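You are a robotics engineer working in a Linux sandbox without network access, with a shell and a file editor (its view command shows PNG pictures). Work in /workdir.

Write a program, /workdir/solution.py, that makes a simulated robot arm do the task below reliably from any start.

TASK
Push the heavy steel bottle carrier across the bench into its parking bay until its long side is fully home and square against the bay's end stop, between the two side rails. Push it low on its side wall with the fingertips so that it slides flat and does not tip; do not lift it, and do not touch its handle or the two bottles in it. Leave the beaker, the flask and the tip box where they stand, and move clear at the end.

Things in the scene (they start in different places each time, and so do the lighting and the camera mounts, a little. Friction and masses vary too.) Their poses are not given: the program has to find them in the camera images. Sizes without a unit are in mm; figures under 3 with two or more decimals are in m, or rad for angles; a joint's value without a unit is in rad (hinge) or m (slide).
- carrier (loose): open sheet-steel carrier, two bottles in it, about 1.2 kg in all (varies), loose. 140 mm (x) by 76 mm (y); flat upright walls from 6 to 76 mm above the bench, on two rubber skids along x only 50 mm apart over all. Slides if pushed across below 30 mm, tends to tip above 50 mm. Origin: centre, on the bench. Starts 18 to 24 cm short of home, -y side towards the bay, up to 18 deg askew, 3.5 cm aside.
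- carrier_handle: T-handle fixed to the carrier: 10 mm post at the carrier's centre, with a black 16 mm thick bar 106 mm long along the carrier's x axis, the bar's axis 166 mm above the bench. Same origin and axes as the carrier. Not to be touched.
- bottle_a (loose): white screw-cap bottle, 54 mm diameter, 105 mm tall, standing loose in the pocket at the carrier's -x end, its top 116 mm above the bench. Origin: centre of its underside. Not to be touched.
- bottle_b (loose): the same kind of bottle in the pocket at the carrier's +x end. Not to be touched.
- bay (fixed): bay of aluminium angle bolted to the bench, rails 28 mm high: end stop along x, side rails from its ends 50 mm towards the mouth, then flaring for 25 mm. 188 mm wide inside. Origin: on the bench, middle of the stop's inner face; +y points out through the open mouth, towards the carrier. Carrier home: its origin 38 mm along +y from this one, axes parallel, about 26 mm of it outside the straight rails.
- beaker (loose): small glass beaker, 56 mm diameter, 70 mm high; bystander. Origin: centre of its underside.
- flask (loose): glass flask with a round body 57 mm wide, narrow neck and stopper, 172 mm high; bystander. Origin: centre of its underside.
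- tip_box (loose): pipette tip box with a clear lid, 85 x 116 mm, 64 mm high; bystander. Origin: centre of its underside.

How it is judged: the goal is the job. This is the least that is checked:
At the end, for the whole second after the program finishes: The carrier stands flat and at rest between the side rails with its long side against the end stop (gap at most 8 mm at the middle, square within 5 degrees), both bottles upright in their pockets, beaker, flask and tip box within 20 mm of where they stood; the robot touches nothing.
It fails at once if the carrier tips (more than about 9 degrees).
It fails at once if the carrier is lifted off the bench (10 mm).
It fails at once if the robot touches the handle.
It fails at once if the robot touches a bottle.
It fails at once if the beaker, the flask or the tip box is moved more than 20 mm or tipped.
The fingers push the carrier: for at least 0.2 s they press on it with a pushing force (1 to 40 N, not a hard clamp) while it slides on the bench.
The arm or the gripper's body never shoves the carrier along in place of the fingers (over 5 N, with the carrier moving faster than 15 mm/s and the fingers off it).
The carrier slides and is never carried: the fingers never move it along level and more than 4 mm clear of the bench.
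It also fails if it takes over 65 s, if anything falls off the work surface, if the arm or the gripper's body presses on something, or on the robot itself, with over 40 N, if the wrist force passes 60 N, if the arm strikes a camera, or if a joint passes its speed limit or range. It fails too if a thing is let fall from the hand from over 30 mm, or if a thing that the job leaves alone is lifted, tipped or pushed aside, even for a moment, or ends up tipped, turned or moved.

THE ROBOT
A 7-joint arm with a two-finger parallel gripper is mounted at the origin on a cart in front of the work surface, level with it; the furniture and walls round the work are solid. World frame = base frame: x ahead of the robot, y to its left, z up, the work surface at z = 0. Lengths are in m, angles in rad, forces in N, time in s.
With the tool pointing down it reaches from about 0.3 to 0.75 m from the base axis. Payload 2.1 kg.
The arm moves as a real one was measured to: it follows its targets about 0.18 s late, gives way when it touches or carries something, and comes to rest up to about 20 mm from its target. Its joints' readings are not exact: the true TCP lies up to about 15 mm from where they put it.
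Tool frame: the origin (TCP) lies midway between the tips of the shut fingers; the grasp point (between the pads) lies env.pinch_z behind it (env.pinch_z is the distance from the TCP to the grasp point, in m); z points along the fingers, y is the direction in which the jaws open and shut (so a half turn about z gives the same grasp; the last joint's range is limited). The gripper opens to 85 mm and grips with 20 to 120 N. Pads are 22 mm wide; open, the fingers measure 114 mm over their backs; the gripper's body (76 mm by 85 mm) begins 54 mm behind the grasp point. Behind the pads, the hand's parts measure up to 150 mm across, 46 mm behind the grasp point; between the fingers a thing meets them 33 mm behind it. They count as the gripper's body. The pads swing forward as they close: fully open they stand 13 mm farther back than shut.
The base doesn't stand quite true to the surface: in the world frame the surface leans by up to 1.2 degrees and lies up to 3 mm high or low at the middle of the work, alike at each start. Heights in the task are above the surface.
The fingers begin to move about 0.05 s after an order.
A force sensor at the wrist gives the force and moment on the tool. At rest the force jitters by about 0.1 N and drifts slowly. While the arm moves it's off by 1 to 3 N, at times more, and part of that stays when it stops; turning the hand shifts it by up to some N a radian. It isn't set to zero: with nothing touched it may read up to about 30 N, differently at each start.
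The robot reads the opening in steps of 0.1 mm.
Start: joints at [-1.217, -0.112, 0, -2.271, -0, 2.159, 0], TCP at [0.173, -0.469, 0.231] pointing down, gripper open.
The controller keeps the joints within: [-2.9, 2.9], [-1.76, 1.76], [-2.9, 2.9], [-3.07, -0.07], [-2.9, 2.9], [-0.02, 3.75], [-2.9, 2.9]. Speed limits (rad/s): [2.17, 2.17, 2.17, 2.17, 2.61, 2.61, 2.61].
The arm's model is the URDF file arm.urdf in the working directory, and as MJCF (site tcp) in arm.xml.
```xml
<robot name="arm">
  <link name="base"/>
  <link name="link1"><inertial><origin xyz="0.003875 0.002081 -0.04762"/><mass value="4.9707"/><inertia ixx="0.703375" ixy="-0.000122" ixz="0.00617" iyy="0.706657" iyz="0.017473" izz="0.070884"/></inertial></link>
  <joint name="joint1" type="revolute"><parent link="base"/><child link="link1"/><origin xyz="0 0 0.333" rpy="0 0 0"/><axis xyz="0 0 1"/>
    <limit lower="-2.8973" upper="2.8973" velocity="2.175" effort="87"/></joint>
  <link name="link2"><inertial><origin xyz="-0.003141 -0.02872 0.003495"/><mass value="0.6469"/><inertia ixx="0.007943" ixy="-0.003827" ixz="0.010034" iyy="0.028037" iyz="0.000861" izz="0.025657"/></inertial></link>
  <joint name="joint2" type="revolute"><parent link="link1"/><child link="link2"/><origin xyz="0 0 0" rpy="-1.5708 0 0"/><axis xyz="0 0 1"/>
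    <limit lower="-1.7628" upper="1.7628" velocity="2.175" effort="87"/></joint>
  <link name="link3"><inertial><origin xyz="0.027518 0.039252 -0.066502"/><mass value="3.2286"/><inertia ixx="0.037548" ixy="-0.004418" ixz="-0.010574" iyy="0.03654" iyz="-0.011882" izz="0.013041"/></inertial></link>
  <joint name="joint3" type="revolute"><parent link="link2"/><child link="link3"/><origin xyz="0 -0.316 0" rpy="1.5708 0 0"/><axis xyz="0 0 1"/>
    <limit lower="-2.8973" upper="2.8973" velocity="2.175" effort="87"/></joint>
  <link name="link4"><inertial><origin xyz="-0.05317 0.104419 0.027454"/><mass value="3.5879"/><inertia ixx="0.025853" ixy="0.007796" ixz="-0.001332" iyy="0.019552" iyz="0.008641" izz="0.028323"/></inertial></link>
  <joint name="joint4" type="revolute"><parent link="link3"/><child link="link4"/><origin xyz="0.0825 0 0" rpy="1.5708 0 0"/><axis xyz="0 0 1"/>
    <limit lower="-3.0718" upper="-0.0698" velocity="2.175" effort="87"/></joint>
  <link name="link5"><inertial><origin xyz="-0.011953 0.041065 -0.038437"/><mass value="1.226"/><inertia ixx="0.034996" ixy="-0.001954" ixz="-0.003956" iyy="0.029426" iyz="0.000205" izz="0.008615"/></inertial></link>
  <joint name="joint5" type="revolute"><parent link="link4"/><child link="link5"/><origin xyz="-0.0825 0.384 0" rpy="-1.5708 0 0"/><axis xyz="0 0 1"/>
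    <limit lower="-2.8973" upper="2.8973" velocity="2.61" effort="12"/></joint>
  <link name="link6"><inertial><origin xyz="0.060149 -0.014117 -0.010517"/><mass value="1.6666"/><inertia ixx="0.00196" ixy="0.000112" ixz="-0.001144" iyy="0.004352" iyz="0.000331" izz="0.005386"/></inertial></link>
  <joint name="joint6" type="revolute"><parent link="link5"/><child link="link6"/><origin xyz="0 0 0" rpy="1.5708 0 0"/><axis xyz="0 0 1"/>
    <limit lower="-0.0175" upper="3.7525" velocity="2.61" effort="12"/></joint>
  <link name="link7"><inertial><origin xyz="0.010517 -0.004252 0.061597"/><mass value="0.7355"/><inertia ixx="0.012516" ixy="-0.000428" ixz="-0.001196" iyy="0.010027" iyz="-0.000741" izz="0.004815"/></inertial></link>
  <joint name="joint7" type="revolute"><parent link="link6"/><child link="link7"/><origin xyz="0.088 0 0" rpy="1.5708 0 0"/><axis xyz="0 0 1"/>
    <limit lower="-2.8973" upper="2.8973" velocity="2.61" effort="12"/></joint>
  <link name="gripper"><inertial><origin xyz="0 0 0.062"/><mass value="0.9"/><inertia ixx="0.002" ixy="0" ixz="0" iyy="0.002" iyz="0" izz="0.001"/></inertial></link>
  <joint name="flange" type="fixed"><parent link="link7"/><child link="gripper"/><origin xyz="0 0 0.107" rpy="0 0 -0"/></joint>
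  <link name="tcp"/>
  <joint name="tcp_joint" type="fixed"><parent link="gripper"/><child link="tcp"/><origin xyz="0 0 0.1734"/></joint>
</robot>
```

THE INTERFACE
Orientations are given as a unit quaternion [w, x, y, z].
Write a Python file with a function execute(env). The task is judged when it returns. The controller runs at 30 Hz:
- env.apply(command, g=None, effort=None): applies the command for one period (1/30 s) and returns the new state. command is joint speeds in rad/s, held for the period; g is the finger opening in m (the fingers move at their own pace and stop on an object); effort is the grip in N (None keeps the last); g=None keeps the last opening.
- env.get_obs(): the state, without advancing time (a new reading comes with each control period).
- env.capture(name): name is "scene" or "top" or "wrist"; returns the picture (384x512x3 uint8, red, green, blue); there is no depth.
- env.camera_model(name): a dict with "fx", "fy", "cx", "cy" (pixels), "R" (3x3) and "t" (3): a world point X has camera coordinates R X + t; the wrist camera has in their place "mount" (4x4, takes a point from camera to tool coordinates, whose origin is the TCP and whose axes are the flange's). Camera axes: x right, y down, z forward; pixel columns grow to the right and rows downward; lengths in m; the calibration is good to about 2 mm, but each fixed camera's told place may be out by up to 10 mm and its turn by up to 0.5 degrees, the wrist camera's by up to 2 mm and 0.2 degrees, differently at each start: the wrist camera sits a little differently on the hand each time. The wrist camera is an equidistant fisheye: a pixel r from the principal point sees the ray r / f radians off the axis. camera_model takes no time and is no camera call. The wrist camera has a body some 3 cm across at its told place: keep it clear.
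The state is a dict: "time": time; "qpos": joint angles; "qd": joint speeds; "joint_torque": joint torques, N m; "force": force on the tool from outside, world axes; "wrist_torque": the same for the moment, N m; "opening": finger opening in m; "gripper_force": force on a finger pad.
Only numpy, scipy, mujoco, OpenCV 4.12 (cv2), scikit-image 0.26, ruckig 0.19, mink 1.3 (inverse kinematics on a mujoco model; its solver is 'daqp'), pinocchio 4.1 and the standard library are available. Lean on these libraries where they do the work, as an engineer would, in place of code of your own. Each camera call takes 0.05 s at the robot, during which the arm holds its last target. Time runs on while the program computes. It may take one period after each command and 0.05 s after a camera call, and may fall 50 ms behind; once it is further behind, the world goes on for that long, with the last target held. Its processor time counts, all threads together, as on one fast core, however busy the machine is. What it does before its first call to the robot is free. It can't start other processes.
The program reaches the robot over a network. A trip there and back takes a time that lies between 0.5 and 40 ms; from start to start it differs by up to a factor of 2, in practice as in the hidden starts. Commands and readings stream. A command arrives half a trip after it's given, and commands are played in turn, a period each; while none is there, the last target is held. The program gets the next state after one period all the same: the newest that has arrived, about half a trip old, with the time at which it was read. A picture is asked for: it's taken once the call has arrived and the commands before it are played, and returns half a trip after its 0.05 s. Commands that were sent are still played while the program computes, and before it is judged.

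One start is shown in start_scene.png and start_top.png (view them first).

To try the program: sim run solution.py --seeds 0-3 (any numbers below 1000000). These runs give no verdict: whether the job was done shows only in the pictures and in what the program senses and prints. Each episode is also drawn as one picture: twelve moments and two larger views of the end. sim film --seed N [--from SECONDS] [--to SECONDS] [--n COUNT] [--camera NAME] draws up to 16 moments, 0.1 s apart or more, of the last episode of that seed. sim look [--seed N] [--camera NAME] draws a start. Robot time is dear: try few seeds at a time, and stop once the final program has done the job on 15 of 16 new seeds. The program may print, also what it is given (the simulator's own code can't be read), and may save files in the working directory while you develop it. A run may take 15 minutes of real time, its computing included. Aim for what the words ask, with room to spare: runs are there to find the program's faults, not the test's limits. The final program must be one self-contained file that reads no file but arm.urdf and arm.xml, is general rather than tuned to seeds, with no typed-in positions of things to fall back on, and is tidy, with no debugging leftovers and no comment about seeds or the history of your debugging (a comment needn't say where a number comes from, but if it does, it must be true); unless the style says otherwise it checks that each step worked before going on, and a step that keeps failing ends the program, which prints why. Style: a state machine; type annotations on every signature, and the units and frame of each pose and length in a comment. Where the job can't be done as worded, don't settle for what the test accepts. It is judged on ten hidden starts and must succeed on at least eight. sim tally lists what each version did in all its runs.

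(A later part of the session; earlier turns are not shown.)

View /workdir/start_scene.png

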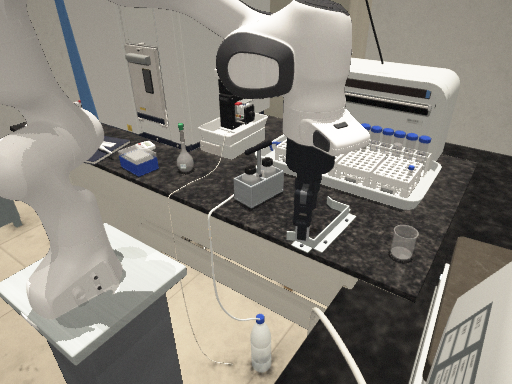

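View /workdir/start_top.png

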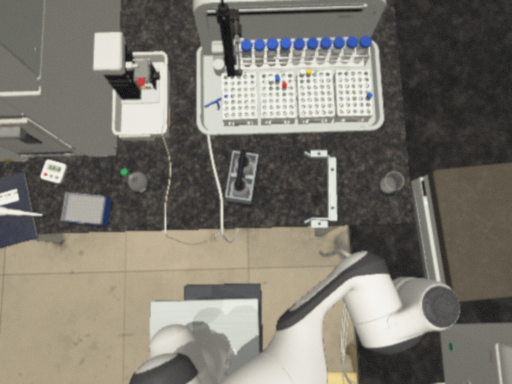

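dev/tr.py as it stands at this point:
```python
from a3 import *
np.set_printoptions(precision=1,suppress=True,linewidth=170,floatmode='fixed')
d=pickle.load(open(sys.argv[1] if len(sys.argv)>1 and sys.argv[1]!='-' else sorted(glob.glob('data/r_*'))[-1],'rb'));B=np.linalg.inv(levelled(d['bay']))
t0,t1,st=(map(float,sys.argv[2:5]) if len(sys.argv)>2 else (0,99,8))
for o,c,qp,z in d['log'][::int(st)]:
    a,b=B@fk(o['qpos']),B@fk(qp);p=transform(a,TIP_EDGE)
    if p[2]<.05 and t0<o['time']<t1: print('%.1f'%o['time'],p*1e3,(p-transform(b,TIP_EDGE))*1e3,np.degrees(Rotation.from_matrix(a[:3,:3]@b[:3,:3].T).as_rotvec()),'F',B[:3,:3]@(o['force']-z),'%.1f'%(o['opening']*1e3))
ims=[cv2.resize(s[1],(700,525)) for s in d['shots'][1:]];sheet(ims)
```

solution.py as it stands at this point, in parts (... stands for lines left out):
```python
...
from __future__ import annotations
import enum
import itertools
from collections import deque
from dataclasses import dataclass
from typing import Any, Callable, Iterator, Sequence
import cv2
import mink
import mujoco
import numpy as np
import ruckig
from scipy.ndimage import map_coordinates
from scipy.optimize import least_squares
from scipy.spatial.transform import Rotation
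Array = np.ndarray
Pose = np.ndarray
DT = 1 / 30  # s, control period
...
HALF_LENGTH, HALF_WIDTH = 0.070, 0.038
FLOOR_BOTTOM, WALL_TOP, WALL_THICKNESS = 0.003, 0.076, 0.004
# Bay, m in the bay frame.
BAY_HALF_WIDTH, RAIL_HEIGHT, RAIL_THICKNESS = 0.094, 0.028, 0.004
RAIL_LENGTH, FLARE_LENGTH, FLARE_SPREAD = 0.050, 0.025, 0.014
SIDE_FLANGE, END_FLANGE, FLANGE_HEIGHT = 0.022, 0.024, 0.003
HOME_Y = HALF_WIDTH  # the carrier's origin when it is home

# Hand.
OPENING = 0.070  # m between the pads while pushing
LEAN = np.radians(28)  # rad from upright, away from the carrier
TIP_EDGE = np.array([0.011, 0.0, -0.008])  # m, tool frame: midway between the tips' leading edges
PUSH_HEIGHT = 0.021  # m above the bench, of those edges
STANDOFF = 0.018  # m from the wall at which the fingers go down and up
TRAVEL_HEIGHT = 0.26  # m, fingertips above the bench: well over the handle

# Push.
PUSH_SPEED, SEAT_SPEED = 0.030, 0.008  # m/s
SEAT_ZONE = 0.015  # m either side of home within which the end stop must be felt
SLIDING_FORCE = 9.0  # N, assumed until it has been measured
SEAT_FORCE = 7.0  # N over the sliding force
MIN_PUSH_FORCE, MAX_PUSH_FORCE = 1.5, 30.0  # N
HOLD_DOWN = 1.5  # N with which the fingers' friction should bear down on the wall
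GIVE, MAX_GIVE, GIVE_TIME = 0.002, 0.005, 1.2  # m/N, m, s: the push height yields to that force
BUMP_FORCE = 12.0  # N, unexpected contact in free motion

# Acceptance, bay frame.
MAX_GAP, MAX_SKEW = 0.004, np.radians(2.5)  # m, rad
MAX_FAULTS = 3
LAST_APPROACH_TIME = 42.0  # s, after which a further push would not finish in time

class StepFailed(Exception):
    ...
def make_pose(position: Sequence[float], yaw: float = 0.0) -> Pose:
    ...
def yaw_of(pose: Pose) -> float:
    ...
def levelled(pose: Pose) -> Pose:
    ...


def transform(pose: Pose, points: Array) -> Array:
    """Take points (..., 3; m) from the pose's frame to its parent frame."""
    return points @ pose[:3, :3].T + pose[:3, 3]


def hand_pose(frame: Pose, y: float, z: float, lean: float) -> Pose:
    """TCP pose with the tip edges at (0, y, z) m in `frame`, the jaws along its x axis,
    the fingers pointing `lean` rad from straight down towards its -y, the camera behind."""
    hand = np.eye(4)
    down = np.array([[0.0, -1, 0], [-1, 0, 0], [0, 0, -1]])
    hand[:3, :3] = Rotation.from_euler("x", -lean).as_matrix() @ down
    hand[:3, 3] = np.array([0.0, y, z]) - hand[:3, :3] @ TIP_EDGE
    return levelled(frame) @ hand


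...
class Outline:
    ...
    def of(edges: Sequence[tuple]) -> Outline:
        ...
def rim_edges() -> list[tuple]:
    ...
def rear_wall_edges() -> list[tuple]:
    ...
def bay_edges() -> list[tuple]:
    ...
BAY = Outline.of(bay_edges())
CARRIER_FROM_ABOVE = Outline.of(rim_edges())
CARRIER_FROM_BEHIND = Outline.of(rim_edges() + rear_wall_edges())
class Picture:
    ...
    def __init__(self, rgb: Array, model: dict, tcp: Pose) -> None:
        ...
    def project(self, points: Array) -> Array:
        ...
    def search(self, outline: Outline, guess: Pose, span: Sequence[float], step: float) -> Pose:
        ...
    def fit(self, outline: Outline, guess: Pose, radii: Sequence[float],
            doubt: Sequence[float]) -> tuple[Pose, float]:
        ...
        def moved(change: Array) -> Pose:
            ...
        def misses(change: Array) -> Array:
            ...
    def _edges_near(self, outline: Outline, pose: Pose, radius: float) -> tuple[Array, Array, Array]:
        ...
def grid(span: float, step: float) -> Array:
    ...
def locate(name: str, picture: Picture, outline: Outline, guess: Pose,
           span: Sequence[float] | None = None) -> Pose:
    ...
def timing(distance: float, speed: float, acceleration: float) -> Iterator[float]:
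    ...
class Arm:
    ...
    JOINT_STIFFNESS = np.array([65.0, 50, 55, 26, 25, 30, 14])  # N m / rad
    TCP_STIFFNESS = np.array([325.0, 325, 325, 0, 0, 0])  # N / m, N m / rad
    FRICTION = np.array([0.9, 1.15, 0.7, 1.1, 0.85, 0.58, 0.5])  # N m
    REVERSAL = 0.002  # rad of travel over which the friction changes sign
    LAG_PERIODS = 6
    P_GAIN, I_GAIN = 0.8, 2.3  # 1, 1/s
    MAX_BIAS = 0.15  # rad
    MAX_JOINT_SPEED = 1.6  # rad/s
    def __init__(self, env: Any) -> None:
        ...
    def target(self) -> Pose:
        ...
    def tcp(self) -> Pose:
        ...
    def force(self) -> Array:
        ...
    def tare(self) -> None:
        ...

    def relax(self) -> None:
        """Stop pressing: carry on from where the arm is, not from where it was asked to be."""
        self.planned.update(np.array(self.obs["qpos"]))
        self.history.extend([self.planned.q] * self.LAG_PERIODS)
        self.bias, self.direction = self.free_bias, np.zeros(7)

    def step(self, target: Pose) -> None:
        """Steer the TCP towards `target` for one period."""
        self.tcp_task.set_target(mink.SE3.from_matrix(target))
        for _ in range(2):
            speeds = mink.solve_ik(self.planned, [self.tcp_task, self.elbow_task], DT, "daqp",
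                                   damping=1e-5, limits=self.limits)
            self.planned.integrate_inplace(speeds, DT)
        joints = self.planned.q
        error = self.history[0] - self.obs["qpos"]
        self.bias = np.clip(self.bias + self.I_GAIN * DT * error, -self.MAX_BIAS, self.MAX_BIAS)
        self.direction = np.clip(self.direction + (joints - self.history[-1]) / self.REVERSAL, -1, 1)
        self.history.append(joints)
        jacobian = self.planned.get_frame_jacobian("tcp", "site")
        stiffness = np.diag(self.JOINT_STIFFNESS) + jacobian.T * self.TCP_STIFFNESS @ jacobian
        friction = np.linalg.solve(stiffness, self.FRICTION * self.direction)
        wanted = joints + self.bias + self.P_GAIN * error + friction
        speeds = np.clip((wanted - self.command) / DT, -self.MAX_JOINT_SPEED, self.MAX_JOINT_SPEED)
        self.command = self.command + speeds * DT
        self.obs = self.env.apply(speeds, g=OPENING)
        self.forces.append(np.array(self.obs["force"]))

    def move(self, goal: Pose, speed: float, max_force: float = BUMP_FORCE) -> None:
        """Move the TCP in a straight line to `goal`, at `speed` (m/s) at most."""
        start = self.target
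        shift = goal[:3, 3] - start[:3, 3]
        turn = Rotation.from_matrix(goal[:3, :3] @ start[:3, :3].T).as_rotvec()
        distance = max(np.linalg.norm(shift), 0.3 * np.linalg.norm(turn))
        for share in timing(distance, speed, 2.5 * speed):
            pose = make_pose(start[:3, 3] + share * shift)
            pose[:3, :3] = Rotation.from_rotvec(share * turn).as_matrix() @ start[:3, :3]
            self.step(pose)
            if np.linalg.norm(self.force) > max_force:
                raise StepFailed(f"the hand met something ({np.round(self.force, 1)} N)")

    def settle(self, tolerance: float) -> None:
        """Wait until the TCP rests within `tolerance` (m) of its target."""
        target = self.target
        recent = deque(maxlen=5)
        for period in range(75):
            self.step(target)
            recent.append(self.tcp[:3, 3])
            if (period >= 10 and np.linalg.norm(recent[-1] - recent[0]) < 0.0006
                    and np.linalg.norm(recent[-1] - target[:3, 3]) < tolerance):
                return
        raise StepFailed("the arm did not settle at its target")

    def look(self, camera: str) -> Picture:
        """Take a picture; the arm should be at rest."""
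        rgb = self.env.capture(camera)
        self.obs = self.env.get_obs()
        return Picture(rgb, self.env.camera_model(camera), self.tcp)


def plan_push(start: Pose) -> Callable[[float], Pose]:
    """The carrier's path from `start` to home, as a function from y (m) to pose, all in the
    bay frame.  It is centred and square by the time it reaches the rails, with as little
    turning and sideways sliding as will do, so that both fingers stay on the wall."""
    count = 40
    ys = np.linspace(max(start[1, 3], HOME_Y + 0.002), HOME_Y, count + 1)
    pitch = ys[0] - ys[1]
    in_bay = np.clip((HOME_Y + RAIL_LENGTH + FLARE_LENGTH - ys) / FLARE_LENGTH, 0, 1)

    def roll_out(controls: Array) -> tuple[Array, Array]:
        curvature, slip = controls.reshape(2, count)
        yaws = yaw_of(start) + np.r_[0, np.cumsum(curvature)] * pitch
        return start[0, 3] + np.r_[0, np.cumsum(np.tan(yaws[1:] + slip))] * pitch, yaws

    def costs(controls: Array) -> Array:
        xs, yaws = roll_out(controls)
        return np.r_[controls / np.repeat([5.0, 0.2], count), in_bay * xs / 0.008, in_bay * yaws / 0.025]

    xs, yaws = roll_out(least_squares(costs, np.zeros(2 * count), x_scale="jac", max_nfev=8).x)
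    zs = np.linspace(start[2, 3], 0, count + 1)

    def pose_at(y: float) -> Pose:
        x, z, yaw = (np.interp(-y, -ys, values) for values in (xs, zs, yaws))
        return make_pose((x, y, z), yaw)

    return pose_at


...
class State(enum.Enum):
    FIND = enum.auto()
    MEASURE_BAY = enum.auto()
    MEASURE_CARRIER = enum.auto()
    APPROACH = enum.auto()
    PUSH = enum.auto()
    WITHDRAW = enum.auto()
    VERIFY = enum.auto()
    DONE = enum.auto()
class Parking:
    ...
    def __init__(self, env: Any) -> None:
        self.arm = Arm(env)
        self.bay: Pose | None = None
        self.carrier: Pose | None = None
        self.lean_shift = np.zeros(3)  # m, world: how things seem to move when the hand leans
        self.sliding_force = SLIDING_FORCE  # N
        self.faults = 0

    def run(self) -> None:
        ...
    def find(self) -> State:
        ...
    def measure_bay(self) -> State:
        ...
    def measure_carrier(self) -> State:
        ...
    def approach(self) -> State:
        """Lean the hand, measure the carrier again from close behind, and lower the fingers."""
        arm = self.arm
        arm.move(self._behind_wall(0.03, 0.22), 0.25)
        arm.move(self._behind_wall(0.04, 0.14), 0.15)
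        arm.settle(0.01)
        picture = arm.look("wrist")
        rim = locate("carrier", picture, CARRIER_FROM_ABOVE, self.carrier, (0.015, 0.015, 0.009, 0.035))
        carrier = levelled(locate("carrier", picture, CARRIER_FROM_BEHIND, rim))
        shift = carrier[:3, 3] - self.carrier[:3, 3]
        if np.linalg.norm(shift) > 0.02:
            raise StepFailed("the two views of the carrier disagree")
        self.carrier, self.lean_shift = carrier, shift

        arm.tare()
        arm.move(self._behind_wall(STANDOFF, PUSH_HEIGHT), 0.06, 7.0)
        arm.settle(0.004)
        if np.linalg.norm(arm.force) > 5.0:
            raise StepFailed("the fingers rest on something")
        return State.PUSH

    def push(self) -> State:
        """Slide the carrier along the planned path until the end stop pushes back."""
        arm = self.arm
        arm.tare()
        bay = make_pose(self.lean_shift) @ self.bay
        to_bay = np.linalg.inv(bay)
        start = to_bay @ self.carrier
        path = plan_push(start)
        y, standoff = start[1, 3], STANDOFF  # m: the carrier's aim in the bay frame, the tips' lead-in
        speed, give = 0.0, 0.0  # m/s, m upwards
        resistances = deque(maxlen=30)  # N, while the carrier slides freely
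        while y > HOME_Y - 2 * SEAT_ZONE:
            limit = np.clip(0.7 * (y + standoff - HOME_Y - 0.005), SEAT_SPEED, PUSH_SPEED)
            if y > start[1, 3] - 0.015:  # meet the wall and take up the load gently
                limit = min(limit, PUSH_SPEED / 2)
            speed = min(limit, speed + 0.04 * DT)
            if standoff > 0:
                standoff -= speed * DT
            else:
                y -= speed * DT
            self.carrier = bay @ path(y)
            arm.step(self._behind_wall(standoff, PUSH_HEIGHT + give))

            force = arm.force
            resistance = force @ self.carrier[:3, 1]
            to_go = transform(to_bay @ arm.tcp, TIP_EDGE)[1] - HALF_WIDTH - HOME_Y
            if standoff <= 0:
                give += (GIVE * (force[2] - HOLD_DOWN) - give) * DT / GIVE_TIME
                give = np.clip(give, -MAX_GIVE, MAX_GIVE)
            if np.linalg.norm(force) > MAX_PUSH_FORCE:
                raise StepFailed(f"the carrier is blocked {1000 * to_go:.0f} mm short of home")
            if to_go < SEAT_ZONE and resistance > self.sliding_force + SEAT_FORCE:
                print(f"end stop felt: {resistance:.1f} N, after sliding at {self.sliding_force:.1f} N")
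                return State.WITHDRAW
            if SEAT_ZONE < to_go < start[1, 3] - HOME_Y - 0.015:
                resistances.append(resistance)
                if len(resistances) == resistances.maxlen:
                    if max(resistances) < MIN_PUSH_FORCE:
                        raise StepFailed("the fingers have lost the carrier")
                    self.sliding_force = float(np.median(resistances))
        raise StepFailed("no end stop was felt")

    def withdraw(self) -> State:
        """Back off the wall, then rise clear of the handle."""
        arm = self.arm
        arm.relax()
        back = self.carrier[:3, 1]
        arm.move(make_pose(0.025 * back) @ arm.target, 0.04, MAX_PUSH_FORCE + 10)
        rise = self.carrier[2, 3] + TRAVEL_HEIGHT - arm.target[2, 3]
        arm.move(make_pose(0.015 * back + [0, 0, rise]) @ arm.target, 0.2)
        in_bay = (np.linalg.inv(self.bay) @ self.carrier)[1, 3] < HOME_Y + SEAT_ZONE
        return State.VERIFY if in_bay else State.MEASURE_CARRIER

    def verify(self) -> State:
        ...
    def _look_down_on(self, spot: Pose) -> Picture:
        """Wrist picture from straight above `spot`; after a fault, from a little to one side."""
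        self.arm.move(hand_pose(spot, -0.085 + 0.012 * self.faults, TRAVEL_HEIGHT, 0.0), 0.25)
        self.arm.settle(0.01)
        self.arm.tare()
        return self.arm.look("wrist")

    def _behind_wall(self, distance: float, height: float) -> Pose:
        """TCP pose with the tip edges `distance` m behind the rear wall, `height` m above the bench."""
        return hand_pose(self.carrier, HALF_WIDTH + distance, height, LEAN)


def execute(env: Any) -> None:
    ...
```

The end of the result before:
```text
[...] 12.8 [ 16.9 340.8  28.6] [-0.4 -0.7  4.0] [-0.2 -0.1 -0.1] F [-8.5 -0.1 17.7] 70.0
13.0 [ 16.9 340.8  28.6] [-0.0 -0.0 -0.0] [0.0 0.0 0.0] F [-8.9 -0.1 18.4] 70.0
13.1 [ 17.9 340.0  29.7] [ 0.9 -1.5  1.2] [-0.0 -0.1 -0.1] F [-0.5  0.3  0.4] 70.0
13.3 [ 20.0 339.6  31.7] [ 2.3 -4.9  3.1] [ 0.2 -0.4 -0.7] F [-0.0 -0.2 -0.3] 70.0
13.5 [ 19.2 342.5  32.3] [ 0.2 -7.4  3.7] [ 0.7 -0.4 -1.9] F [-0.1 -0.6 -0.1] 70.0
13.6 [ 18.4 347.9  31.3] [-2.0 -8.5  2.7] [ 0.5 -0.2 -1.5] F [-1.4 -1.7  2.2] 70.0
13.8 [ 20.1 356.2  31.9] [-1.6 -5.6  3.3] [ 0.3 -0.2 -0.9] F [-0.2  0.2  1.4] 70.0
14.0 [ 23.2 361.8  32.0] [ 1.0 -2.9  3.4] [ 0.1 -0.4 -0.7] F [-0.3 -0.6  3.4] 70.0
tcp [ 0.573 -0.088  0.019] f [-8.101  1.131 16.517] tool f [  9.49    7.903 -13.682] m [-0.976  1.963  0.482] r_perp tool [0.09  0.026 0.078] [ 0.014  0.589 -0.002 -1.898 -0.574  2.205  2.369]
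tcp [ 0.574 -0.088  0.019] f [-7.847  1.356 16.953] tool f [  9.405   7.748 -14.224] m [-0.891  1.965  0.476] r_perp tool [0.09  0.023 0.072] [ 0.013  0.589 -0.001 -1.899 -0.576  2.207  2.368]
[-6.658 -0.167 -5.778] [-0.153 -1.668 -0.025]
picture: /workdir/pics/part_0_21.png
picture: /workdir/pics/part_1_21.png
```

```bash
cd /workdir; python - <<'E'
s=open('solution.py').read()
def rep(a,b):
    global s
    assert s.count(a)==1,a
    s=s.replace(a,b)
rep("OPENING = 0.070","OPENING = 0.064")
rep("0.011, 0.0, -0.008","0.011, 0.0, -0.007")
rep("STANDOFF = 0.018  # m from the wall at which the fingers go down and up\n","""STANDOFF = 0.014  # m from the wall at which the fingers go down
KNUCKLE = np.array([0.066, 0.042])  # m beside and behind the tip edges: the hand's widest low part
MAX_SIDE_STEP = 0.020  # m off the wall's middle; the fingers still straddle it
""")
rep('''def hand_pose(frame: Pose, y: float, z: float, lean: float) -> Pose:
    """TCP pose with the tip edges at (0, y, z) m in `frame`, the jaws along its x axis,''','''def hand_pose(frame: Pose, tips: Sequence[float], lean: float) -> Pose:
    """TCP pose with the tip edges at `tips` (m, in `frame`), the jaws along its x axis,''')
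rep("np.array([0.0, y, z]) - hand","np.asarray(tips) - hand")
rep("hand_pose(spot, -0.085 + 0.012 * self.faults, TRAVEL_HEIGHT, 0.0)","hand_pose(spot, (0, -0.085 + 0.012 * self.faults, TRAVEL_HEIGHT), 0.0)")
rep("hand_pose(self.carrier, HALF_WIDTH + distance, height, LEAN)","hand_pose(self.carrier, (self.side_step, HALF_WIDTH + distance, height), LEAN)")
rep('''def plan_push(''','''def plan_side_step(carrier: Pose) -> float:
    """Where to push along the wall (m, carrier x).  Equipment stands close beyond the carrier,
    so the far knuckle must reach no farther ahead of the robot than the carrier itself does."""
    cos, sin = np.cos(yaw_of(carrier)), np.sin(yaw_of(carrier))
    carrier_reach = HALF_LENGTH * cos + HALF_WIDTH * abs(sin)
    knuckle_reach = KNUCKLE[0] * cos - (HALF_WIDTH + STANDOFF + KNUCKLE[1]) * sin
    return float(np.clip((carrier_reach - knuckle_reach) / cos, -MAX_SIDE_STEP, 0))


def plan_push(''')
rep("        self.sliding_force = SLIDING_FORCE  # N\n","        self.side_step = 0.0  # m, carrier x: the middle of the two fingers\n        self.at_wall = False  # whether the fingers may be touching the carrier\n        self.sliding_force = SLIDING_FORCE  # N\n")
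rep('''        arm.move(self._behind_wall(0.03, 0.22), 0.25)
        arm.move(self._behind_wall(0.04, 0.14), 0.15)
''','''        self.side_step = plan_side_step(self.carrier)
        arm.move(self._behind_wall(0.025, 0.20), 0.2)
''')
rep('''        arm.move(self._behind_wall(STANDOFF, PUSH_HEIGHT), 0.06, 7.0)
        arm.settle(0.004)
        if np.linalg.norm(arm.force) > 5.0:
            raise StepFailed("the fingers rest on something")
''','''        arm.move(self._behind_wall(STANDOFF, PUSH_HEIGHT), 0.06, TOUCH_FORCE)
        arm.settle(0.004, TOUCH_FORCE)
''')
rep("BUMP_FORCE = 12.0  # N, unexpected contact in free motion","BUMP_FORCE, TOUCH_FORCE = 12.0, 7.0  # N that mean contact in a fast move and in a slow one")
rep('''            self.step(pose)
            if np.linalg.norm(self.force) > max_force:
                raise StepFailed(f"the hand met something ({np.round(self.force, 1)} N)")
''','''            self.step(pose, max_force)
''')
rep('''    def step(self, target: Pose) -> None:
        """Steer the TCP towards `target` for one period."""''','''    def step(self, target: Pose, max_force: float) -> None:
        """Steer the TCP towards `target` for one period; fail on more than `max_force` (N)."""''')
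rep('''        self.forces.append(np.array(self.obs["force"]))
''','''        self.forces.append(np.array(self.obs["force"]))
        if np.linalg.norm(self.force) > max_force:
            raise StepFailed(f"something blocks the hand ({np.round(self.force, 1)} N)")
''')
rep("def settle(self, tolerance: float)","def settle(self, tolerance: float, max_force: float = BUMP_FORCE)")
rep("            self.step(target)\n","            self.step(target, max_force)\n")
rep("PUSH_HEIGHT + give))","PUSH_HEIGHT + give), MAX_PUSH_FORCE)")
rep('''            if np.linalg.norm(force) > MAX_PUSH_FORCE:
                raise StepFailed(f"the carrier is blocked {1000 * to_go:.0f} mm short of home")
''','')
rep('''        arm.tare()
        bay = make''','''        arm.tare()
        self.at_wall = True
        bay = make''')
rep('''        back = self.carrier[:3, 1]
        arm.move(make_pose(0.025 * back) @ arm.target, 0.04, MAX_PUSH_FORCE + 10)
        rise = self.carrier[2, 3] + TRAVEL_HEIGHT - arm.target[2, 3]
        arm.move(make_pose(0.015 * back + [0, 0, rise]) @ arm.target, 0.2)
''','''        if self.at_wall:
            arm.move(make_pose(0.025 * self.carrier[:3, 1]) @ arm.target, 0.04, MAX_PUSH_FORCE + 8)
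            self.at_wall = False
        rise = self.carrier[2, 3] + TRAVEL_HEIGHT - arm.target[2, 3]
        arm.move(make_pose((0, 0, rise)) @ arm.target, 0.15, MAX_PUSH_FORCE)
''')
open('solution.py','w').write(s)
from solution import *
print([(a,round(plan_side_step(make_pose((0,0,0),np.radians(a)))*1e3)) for a in (5,0,-5,-10,-15,-21,-26)])
E
cat solution.py dev/tail.py > dev/logged.py; sim run dev/logged.py --seeds 21,11,36 | tee data/last.txt
```

```text
[(5, 0), (0, 0), (-5, -1), (-10, -6), (-15, -11), (-21, -17), (-26, -20)]
seed 21: ran (30.63 s, 0.97 s of it while the program computed)
  peaks (forces smoothed over 0.04 s; joint_speed as a share of its limit): {'wrist_N': 17.57, 'joint_speed': 0.47}
  printed:
    [ 0.0 s] FIND
    bay: at [ 0.5077 -0.4078  0.    ] m, yaw -7.1 deg, 99% of its outline seen
    carrier: at [ 0.5538 -0.133   0.    ] m, yaw -20.5 deg, 95% of its outline seen
    [ 0.1 s] MEASURE_BAY
    bay: at [ 0.5038 -0.4277  0.0024] m, yaw -8.6 deg, 99% of its outline seen
    [ 2.6 s] MEASURE_CARRIER
    carrier: at [ 0.5522 -0.1503  0.0047] m, yaw -22.0 deg, 91% of its outline seen
    [ 4.8 s] APPROACH
    carrier: at [ 0.5535 -0.1456  0.0059] m, yaw -21.1 deg, 80% of its outline seen
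    carrier: at [ 0.5535 -0.1453  0.0061] m, yaw -21.1 deg, 85% of its outline seen
    [10.9 s] PUSH
    end stop felt: 16.0 N, after sliding at 8.9 N
    [23.8 s] WITHDRAW
    [27.4 s] VERIFY
    bay: at [ 0.5038 -0.4278  0.0013] m, yaw -8.7 deg, 99% of its outline seen
    carrier: at [ 0.5075 -0.389   0.0017] m, yaw -9.0 deg, 75% of its outline seen
    gap 0.9 mm, skew -0.4 deg, -2.1 mm off centre
    The carrier is home.
    /workdir/data/r_1799224164442.pkl
seed 11: ran (30.07 s, 0.98 s of it while the program computed)
  peaks (forces smoothed over 0.04 s; joint_speed as a share of its limit): {'wrist_N': 18.3, 'joint_speed': 0.48}
  printed:
    [ 0.0 s] FIND
    bay: at [ 0.4543 -0.4235 -0.    ] m, yaw -8.3 deg, 93% of its outline seen
    carrier: at [ 0.4703 -0.151  -0.    ] m, yaw -20.4 deg, 81% of its outline seen
    [ 0.1 s] MEASURE_BAY
    bay: at [ 0.4712 -0.4396  0.0042] m, yaw -9.9 deg, 86% of its outline seen
    [ 2.5 s] MEASURE_CARRIER
    carrier: at [ 0.4905 -0.1613  0.0046] m, yaw -22.3 deg, 93% of its outline seen
    [ 4.6 s] APPROACH
    carrier: at [ 0.4923 -0.1556  0.0058] m, yaw -21.5 deg, 84% of its outline seen
    carrier: at [ 0.4912 -0.1566  0.0061] m, yaw -21.8 deg, 83% of its outline seen
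    [10.7 s] PUSH
    end stop felt: 16.5 N, after sliding at 9.3 N
    [23.3 s] WITHDRAW
    [26.8 s] VERIFY
    bay: at [ 0.4713 -0.4397  0.0017] m, yaw -9.8 deg, 95% of its outline seen
    carrier: at [ 0.475  -0.4004 -0.001 ] m, yaw -10.3 deg, 91% of its outline seen
    gap 1.4 mm, skew -0.5 deg, -3.0 mm off centre
    The carrier is home.
    /workdir/data/r_1799224164269.pkl
seed 36: ran (29.41 s, 1.02 s of it while the program computed)
  peaks (forces smoothed over 0.04 s; joint_speed as a share of its limit): {'wrist_N': 15.44, 'joint_speed': 0.51}
  printed:
    [ 0.0 s] FIND
    bay: at [ 0.4636 -0.4367 -0.    ] m, yaw -1.4 deg, 99% of its outline seen
    carrier: at [ 0.4848 -0.1887 -0.    ] m, yaw 11.2 deg, 86% of its outline seen
    [ 0.1 s] MEASURE_BAY
    bay: at [ 4.732e-01 -4.465e-01  3.000e-04] m, yaw -3.2 deg, 97% of its outline seen
    [ 2.5 s] MEASURE_CARRIER
    carrier: at [ 0.4985 -0.1937  0.0023] m, yaw 9.7 deg, 93% of its outline seen
    [ 4.6 s] APPROACH
    carrier: at [ 0.4999 -0.186   0.0046] m, yaw 10.3 deg, 84% of its outline seen
    carrier: at [ 0.5    -0.1869  0.0046] m, yaw 10.3 deg, 88% of its outline seen
    [10.6 s] PUSH
    end stop felt: 13.7 N, after sliding at 6.7 N
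    [22.6 s] WITHDRAW
    [26.1 s] VERIFY
    bay: at [ 0.473  -0.4459  0.0008] m, yaw -3.4 deg, 93% of its outline seen
    carrier: at [ 0.4741 -0.4069 -0.0009] m, yaw -4.1 deg, 87% of its outline seen
    gap 1.1 mm, skew -0.6 deg, -1.2 mm off centre
    The carrier is home.
    /workdir/data/r_1799224163033.pkl
seed 11 drawn, picture: /workdir/pics/film_48_11.png
seed 21 drawn, picture: /workdir/pics/film_48_21.png
seed 36 drawn, picture: /workdir/pics/film_48_36.png
3 run
```

```bash
cd /workdir; python dev/tr.py data/r_1799224164442.pkl 9.5 26 12; python dev/tr.py data/r_1799224163033.pkl 9.5 18 12; sim film --seed 21 --from 10.8 --to 23.8 --n 6 --camera scene; sim film --seed 21 --from 10.8 --to 23.8 --n 9 --camera wrist
```

View /workdir/pics/part_2_21.png

View /workdir/pics/part_3_21.png

```text
10.2 [ -1.3 341.9  41.7] [-1.1  0.2  9.2] [ 0.1  0.0 -0.4] F [-0.2 -1.0  0.4] 64.0
10.6 [ -0.1 341.5  24.9] [ 0.3 -0.0 -0.9] [ 0.0  0.1 -0.2] F [ 0.6 -0.3 -0.4] 64.0
11.0 [  0.9 341.6  25.1] [ 1.3  0.1 -0.6] [ 0.0 -0.0 -0.2] F [-0.1 -0.0  0.0] 64.0
11.4 [  1.7 341.1  24.8] [ 2.9  3.4 -1.0] [-0.1 -0.2  0.3] F [ 0.5  0.2 -0.0] 64.0
11.8 [ -1.6 334.1  27.9] [0.9 2.3 2.1] [0.1 0.3 1.2] F [-0.0  0.1 -0.1] 64.0
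12.2 [ -3.6 328.9  25.9] [0.3 3.0 0.3] [0.1 0.4 0.8] F [-0.3  0.2 -0.3] 64.0
12.6 [ -3.6 327.8  26.0] [1.9 8.1 0.8] [0.4 0.0 0.2] F [0.0 6.2 2.0] 64.0
13.0 [ -5.2 323.0  26.0] [2.0 9.5 0.3] [ 0.4 -0.3  0.1] F [-0.4  9.4  2.9] 64.0
13.4 [ -6.3 312.5  25.7] [ 2.8  7.1 -0.3] [ 0.2 -0.4 -0.5] F [1.1 8.7 1.3] 64.0
13.8 [ -8.9 301.0  25.6] [ 2.6  7.9 -0.2] [ 0.1 -0.3 -0.5] F [1.5 8.5 1.0] 64.0
14.2 [-12.0 287.1  25.4] [ 1.6  6.4 -0.0] [ 0.1 -0.2 -0.5] F [2.4 8.5 1.9] 64.0
14.6 [-14.7 274.3  25.3] [ 0.7  5.8 -0.0] [ 0.1 -0.1 -0.5] F [1.1 8.8 1.9] 64.0
15.0 [-16.7 262.3  25.1] [ 0.1  6.2 -0.1] [ 0.0 -0.0 -0.5] F [0.8 9.0 1.7] 64.0
15.4 [-18.4 248.9  25.0] [-0.3  5.0 -0.1] [ 0.0  0.0 -0.4] F [0.7 8.7 1.2] 64.0
15.8 [-19.4 237.3  24.8] [-0.6  5.7 -0.1] [ 0.0  0.0 -0.4] F [1.2 9.0 1.9] 64.0
16.2 [-20.2 224.4  24.7] [-0.7  5.0 -0.2] [ 0.0  0.1 -0.3] F [0.3 8.6 1.4] 64.0
16.6 [-20.6 212.3  24.6] [-0.7  5.1  0.0] [ 0.0  0.1 -0.3] F [-0.2  8.4  1.7] 64.0
17.0 [-20.9 200.2  24.5] [-0.7  5.1 -0.1] [-0.0  0.1 -0.2] F [0.1 8.4 0.8] 64.0
17.4 [-21.9 186.6  24.5] [-1.7  3.6  0.6] [-0.1  0.2 -0.1] F [ 0.7  7.5 -1.1] 64.0
17.8 [-21.9 177.6  24.3] [-1.9  6.7  0.6] [-0.1  0.2 -0.3] F [-0.2  9.4  2.4] 64.0
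18.2 [-20.9 162.9  24.1] [-1.0  4.1 -0.1] [-0.1  0.1 -0.2] F [-0.6  9.1  2.2] 64.0
18.6 [-20.4 151.1  24.1] [-0.9  4.3 -0.3] [-0.0  0.1 -0.1] F [0.1 8.7 1.4] 64.0
19.0 [-20.0 140.3  24.0] [-0.8  5.5 -0.3] [-0.0  0.1 -0.0] F [-0.1  9.4  1.4] 64.0
19.4 [-19.7 126.5  23.8] [-0.7  3.3 -0.2] [-0.0  0.1 -0.0] F [-0.1  8.9  2.0] 64.0
19.8 [-19.4 117.8  23.8] [-0.6  3.7 -0.1] [-0.0  0.1  0.0] F [0.6 8.6 1.2] 64.0
20.2 [-19.2 109.5  23.7] [-0.4  2.3 -0.1] [-0.0  0.1 -0.0] F [0.2 8.4 1.6] 64.0
20.6 [-19.1 103.4  23.6] [-0.3  1.4 -0.1] [-0.0  0.0  0.0] F [0.4 8.5 1.1] 64.0
21.0 [-19.0 100.0  23.6] [-0.3  1.9  0.1] [-0.0  0.0 -0.0] F [0.0 9.2 1.3] 64.0
21.4 [-18.9  95.6  23.6] [-0.2  0.7 -0.0] [-0.0  0.0 -0.0] F [-0.1  8.8  1.5] 64.0
21.8 [-18.8  93.1  23.5] [-0.2  1.4 -0.0] [-0.0  0.0  0.0] F [0.1 9.3 1.7] 64.0
22.2 [-18.8  89.8  23.5] [-0.1  1.2 -0.0] [-0.0  0.0  0.0] F [0.1 8.5 1.5] 64.0
22.6 [-18.7  86.2  23.5] [-0.1  0.9  0.1] [-0.0  0.0  0.0] F [0.3 8.8 1.8] 64.0
23.0 [-18.7  83.7  23.5] [-0.1  1.6  0.0] [-0.0  0.0  0.0] F [0.0 8.6 1.5] 64.0
23.4 [-18.7  82.2  23.4] [-0.1  3.3 -0.6] [ 0.0 -0.0  0.0] F [-1.7 12.0  3.5] 64.0
23.8 [-18.7  81.9  23.3] [-0.1  6.2 -2.3] [ 0.3 -0.2 -0.2] F [-3.2 15.6  4.4] 64.0
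24.2 [-18.2  83.4  23.2] [ 0.5 -1.4 -0.0] [ 0.4 -0.1 -0.3] F [-0.9  2.6 -0.0] 64.0
24.6 [-17.2  89.9  23.9] [ 1.5 -9.2  0.7] [ 0.2 -0.4 -0.7] F [0.3 0.2 0.3] 64.0
25.0 [-18.3 105.5  23.6] [ 0.4 -1.3  0.4] [ 0.1 -0.2 -0.4] F [ 0.5  0.2 -0.2] 64.0
25.4 [-18.8 107.4  23.5] [-0.1  0.5 -7.9] [0.1 0.2 0.3] F [ 0.1  0.6 -0.8] 64.0
9.8 [ -1.0 310.5  43.7] [ 0.1 -0.4  9.7] [-0.0 -0.0 -0.1] F [0.2 0.6 0.3] 64.0
10.2 [ -0.5 310.5  24.6] [ 0.4 -0.1 -0.2] [ 0.0  0.1 -0.1] F [ 0.5 -0.1 -0.4] 64.0
10.6 [  0.5 310.6  23.5] [ 1.4 -0.0 -1.3] [ 0.0  0.0 -0.0] F [-0.1  0.1 -0.4] 64.0
11.0 [  0.8 310.3  23.6] [ 1.0  2.5 -1.2] [-0.1  0.0  0.3] F [-0.4 -0.5 -0.0] 64.0
11.4 [  0.5 304.4  23.7] [-0.8  2.4 -1.1] [-0.1  0.4  0.8] F [-0.1 -0.2  0.1] 64.0
11.8 [  2.0 299.4  25.0] [-0.7  3.2  0.3] [-0.1  0.1  0.5] F [0.1 0.4 0.4] 64.0
12.2 [  2.1 298.6  24.9] [-2.5  8.2  1.0] [ 0.7 -0.1  0.3] F [-2.2  4.5  0.7] 64.0
12.6 [  5.6 293.2  24.8] [-0.6  8.6  0.7] [ 0.5 -0.2  0.6] F [-2.5  7.0  2.0] 64.0
13.0 [  8.5 284.2  24.7] [0.5 6.6 0.2] [ 0.3 -0.3  0.7] F [-0.8  7.4  1.6] 64.0
13.4 [ 10.5 273.6  24.6] [0.3 7.5 0.3] [ 0.2 -0.3  0.9] F [-0.4  6.6  1.1] 64.0
13.8 [ 12.2 261.1  24.4] [0.4 6.9 0.5] [ 0.1 -0.2  0.8] F [-0.5  6.9  1.6] 64.0
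14.2 [ 13.1 248.1  24.3] [0.5 5.9 0.2] [ 0.1 -0.2  0.7] F [0.2 7.1 1.2] 64.0
14.6 [ 13.4 236.1  24.2] [0.5 5.9 0.1] [ 0.1 -0.1  0.6] F [0.4 7.4 1.5] 64.0
15.0 [ 13.1 223.3  24.0] [0.4 5.1 0.1] [ 0.0 -0.1  0.4] F [0.1 7.6 1.0] 64.0
15.4 [ 12.4 211.4  23.9] [0.4 5.1 0.1] [ 0.0 -0.0  0.3] F [0.4 7.4 1.2] 64.0
15.8 [ 10.6 198.8  23.5] [-0.4  4.6 -0.0] [-0.3  0.4  1.0] F [-0.7  7.5  2.6] 64.0
16.2 [  9.5 187.2  23.4] [-0.1  5.0 -0.2] [-0.4  0.3  0.9] F [-0.1  6.8  1.7] 64.0
16.6 [  8.2 175.4  23.3] [ 0.2  5.2 -0.3] [-0.1  0.2  0.2] F [0.5 7.3 1.2] 64.0
17.0 [  6.3 162.9  23.2] [-0.1  4.7 -0.2] [-0.0  0.2 -0.2] F [0.2 6.2 1.6] 64.0
17.4 [  4.6 151.6  23.1] [-0.2  5.4 -0.2] [-0.0  0.1 -0.4] F [-0.3  7.8  1.2] 64.0
17.8 [  2.9 138.7  22.9] [-0.7  4.5 -0.2] [-0.0  0.1 -0.2] F [0.2 7.4 1.6] 64.0
picture: /workdir/pics/part_2_21.png
picture: /workdir/pics/part_3_21.png
```

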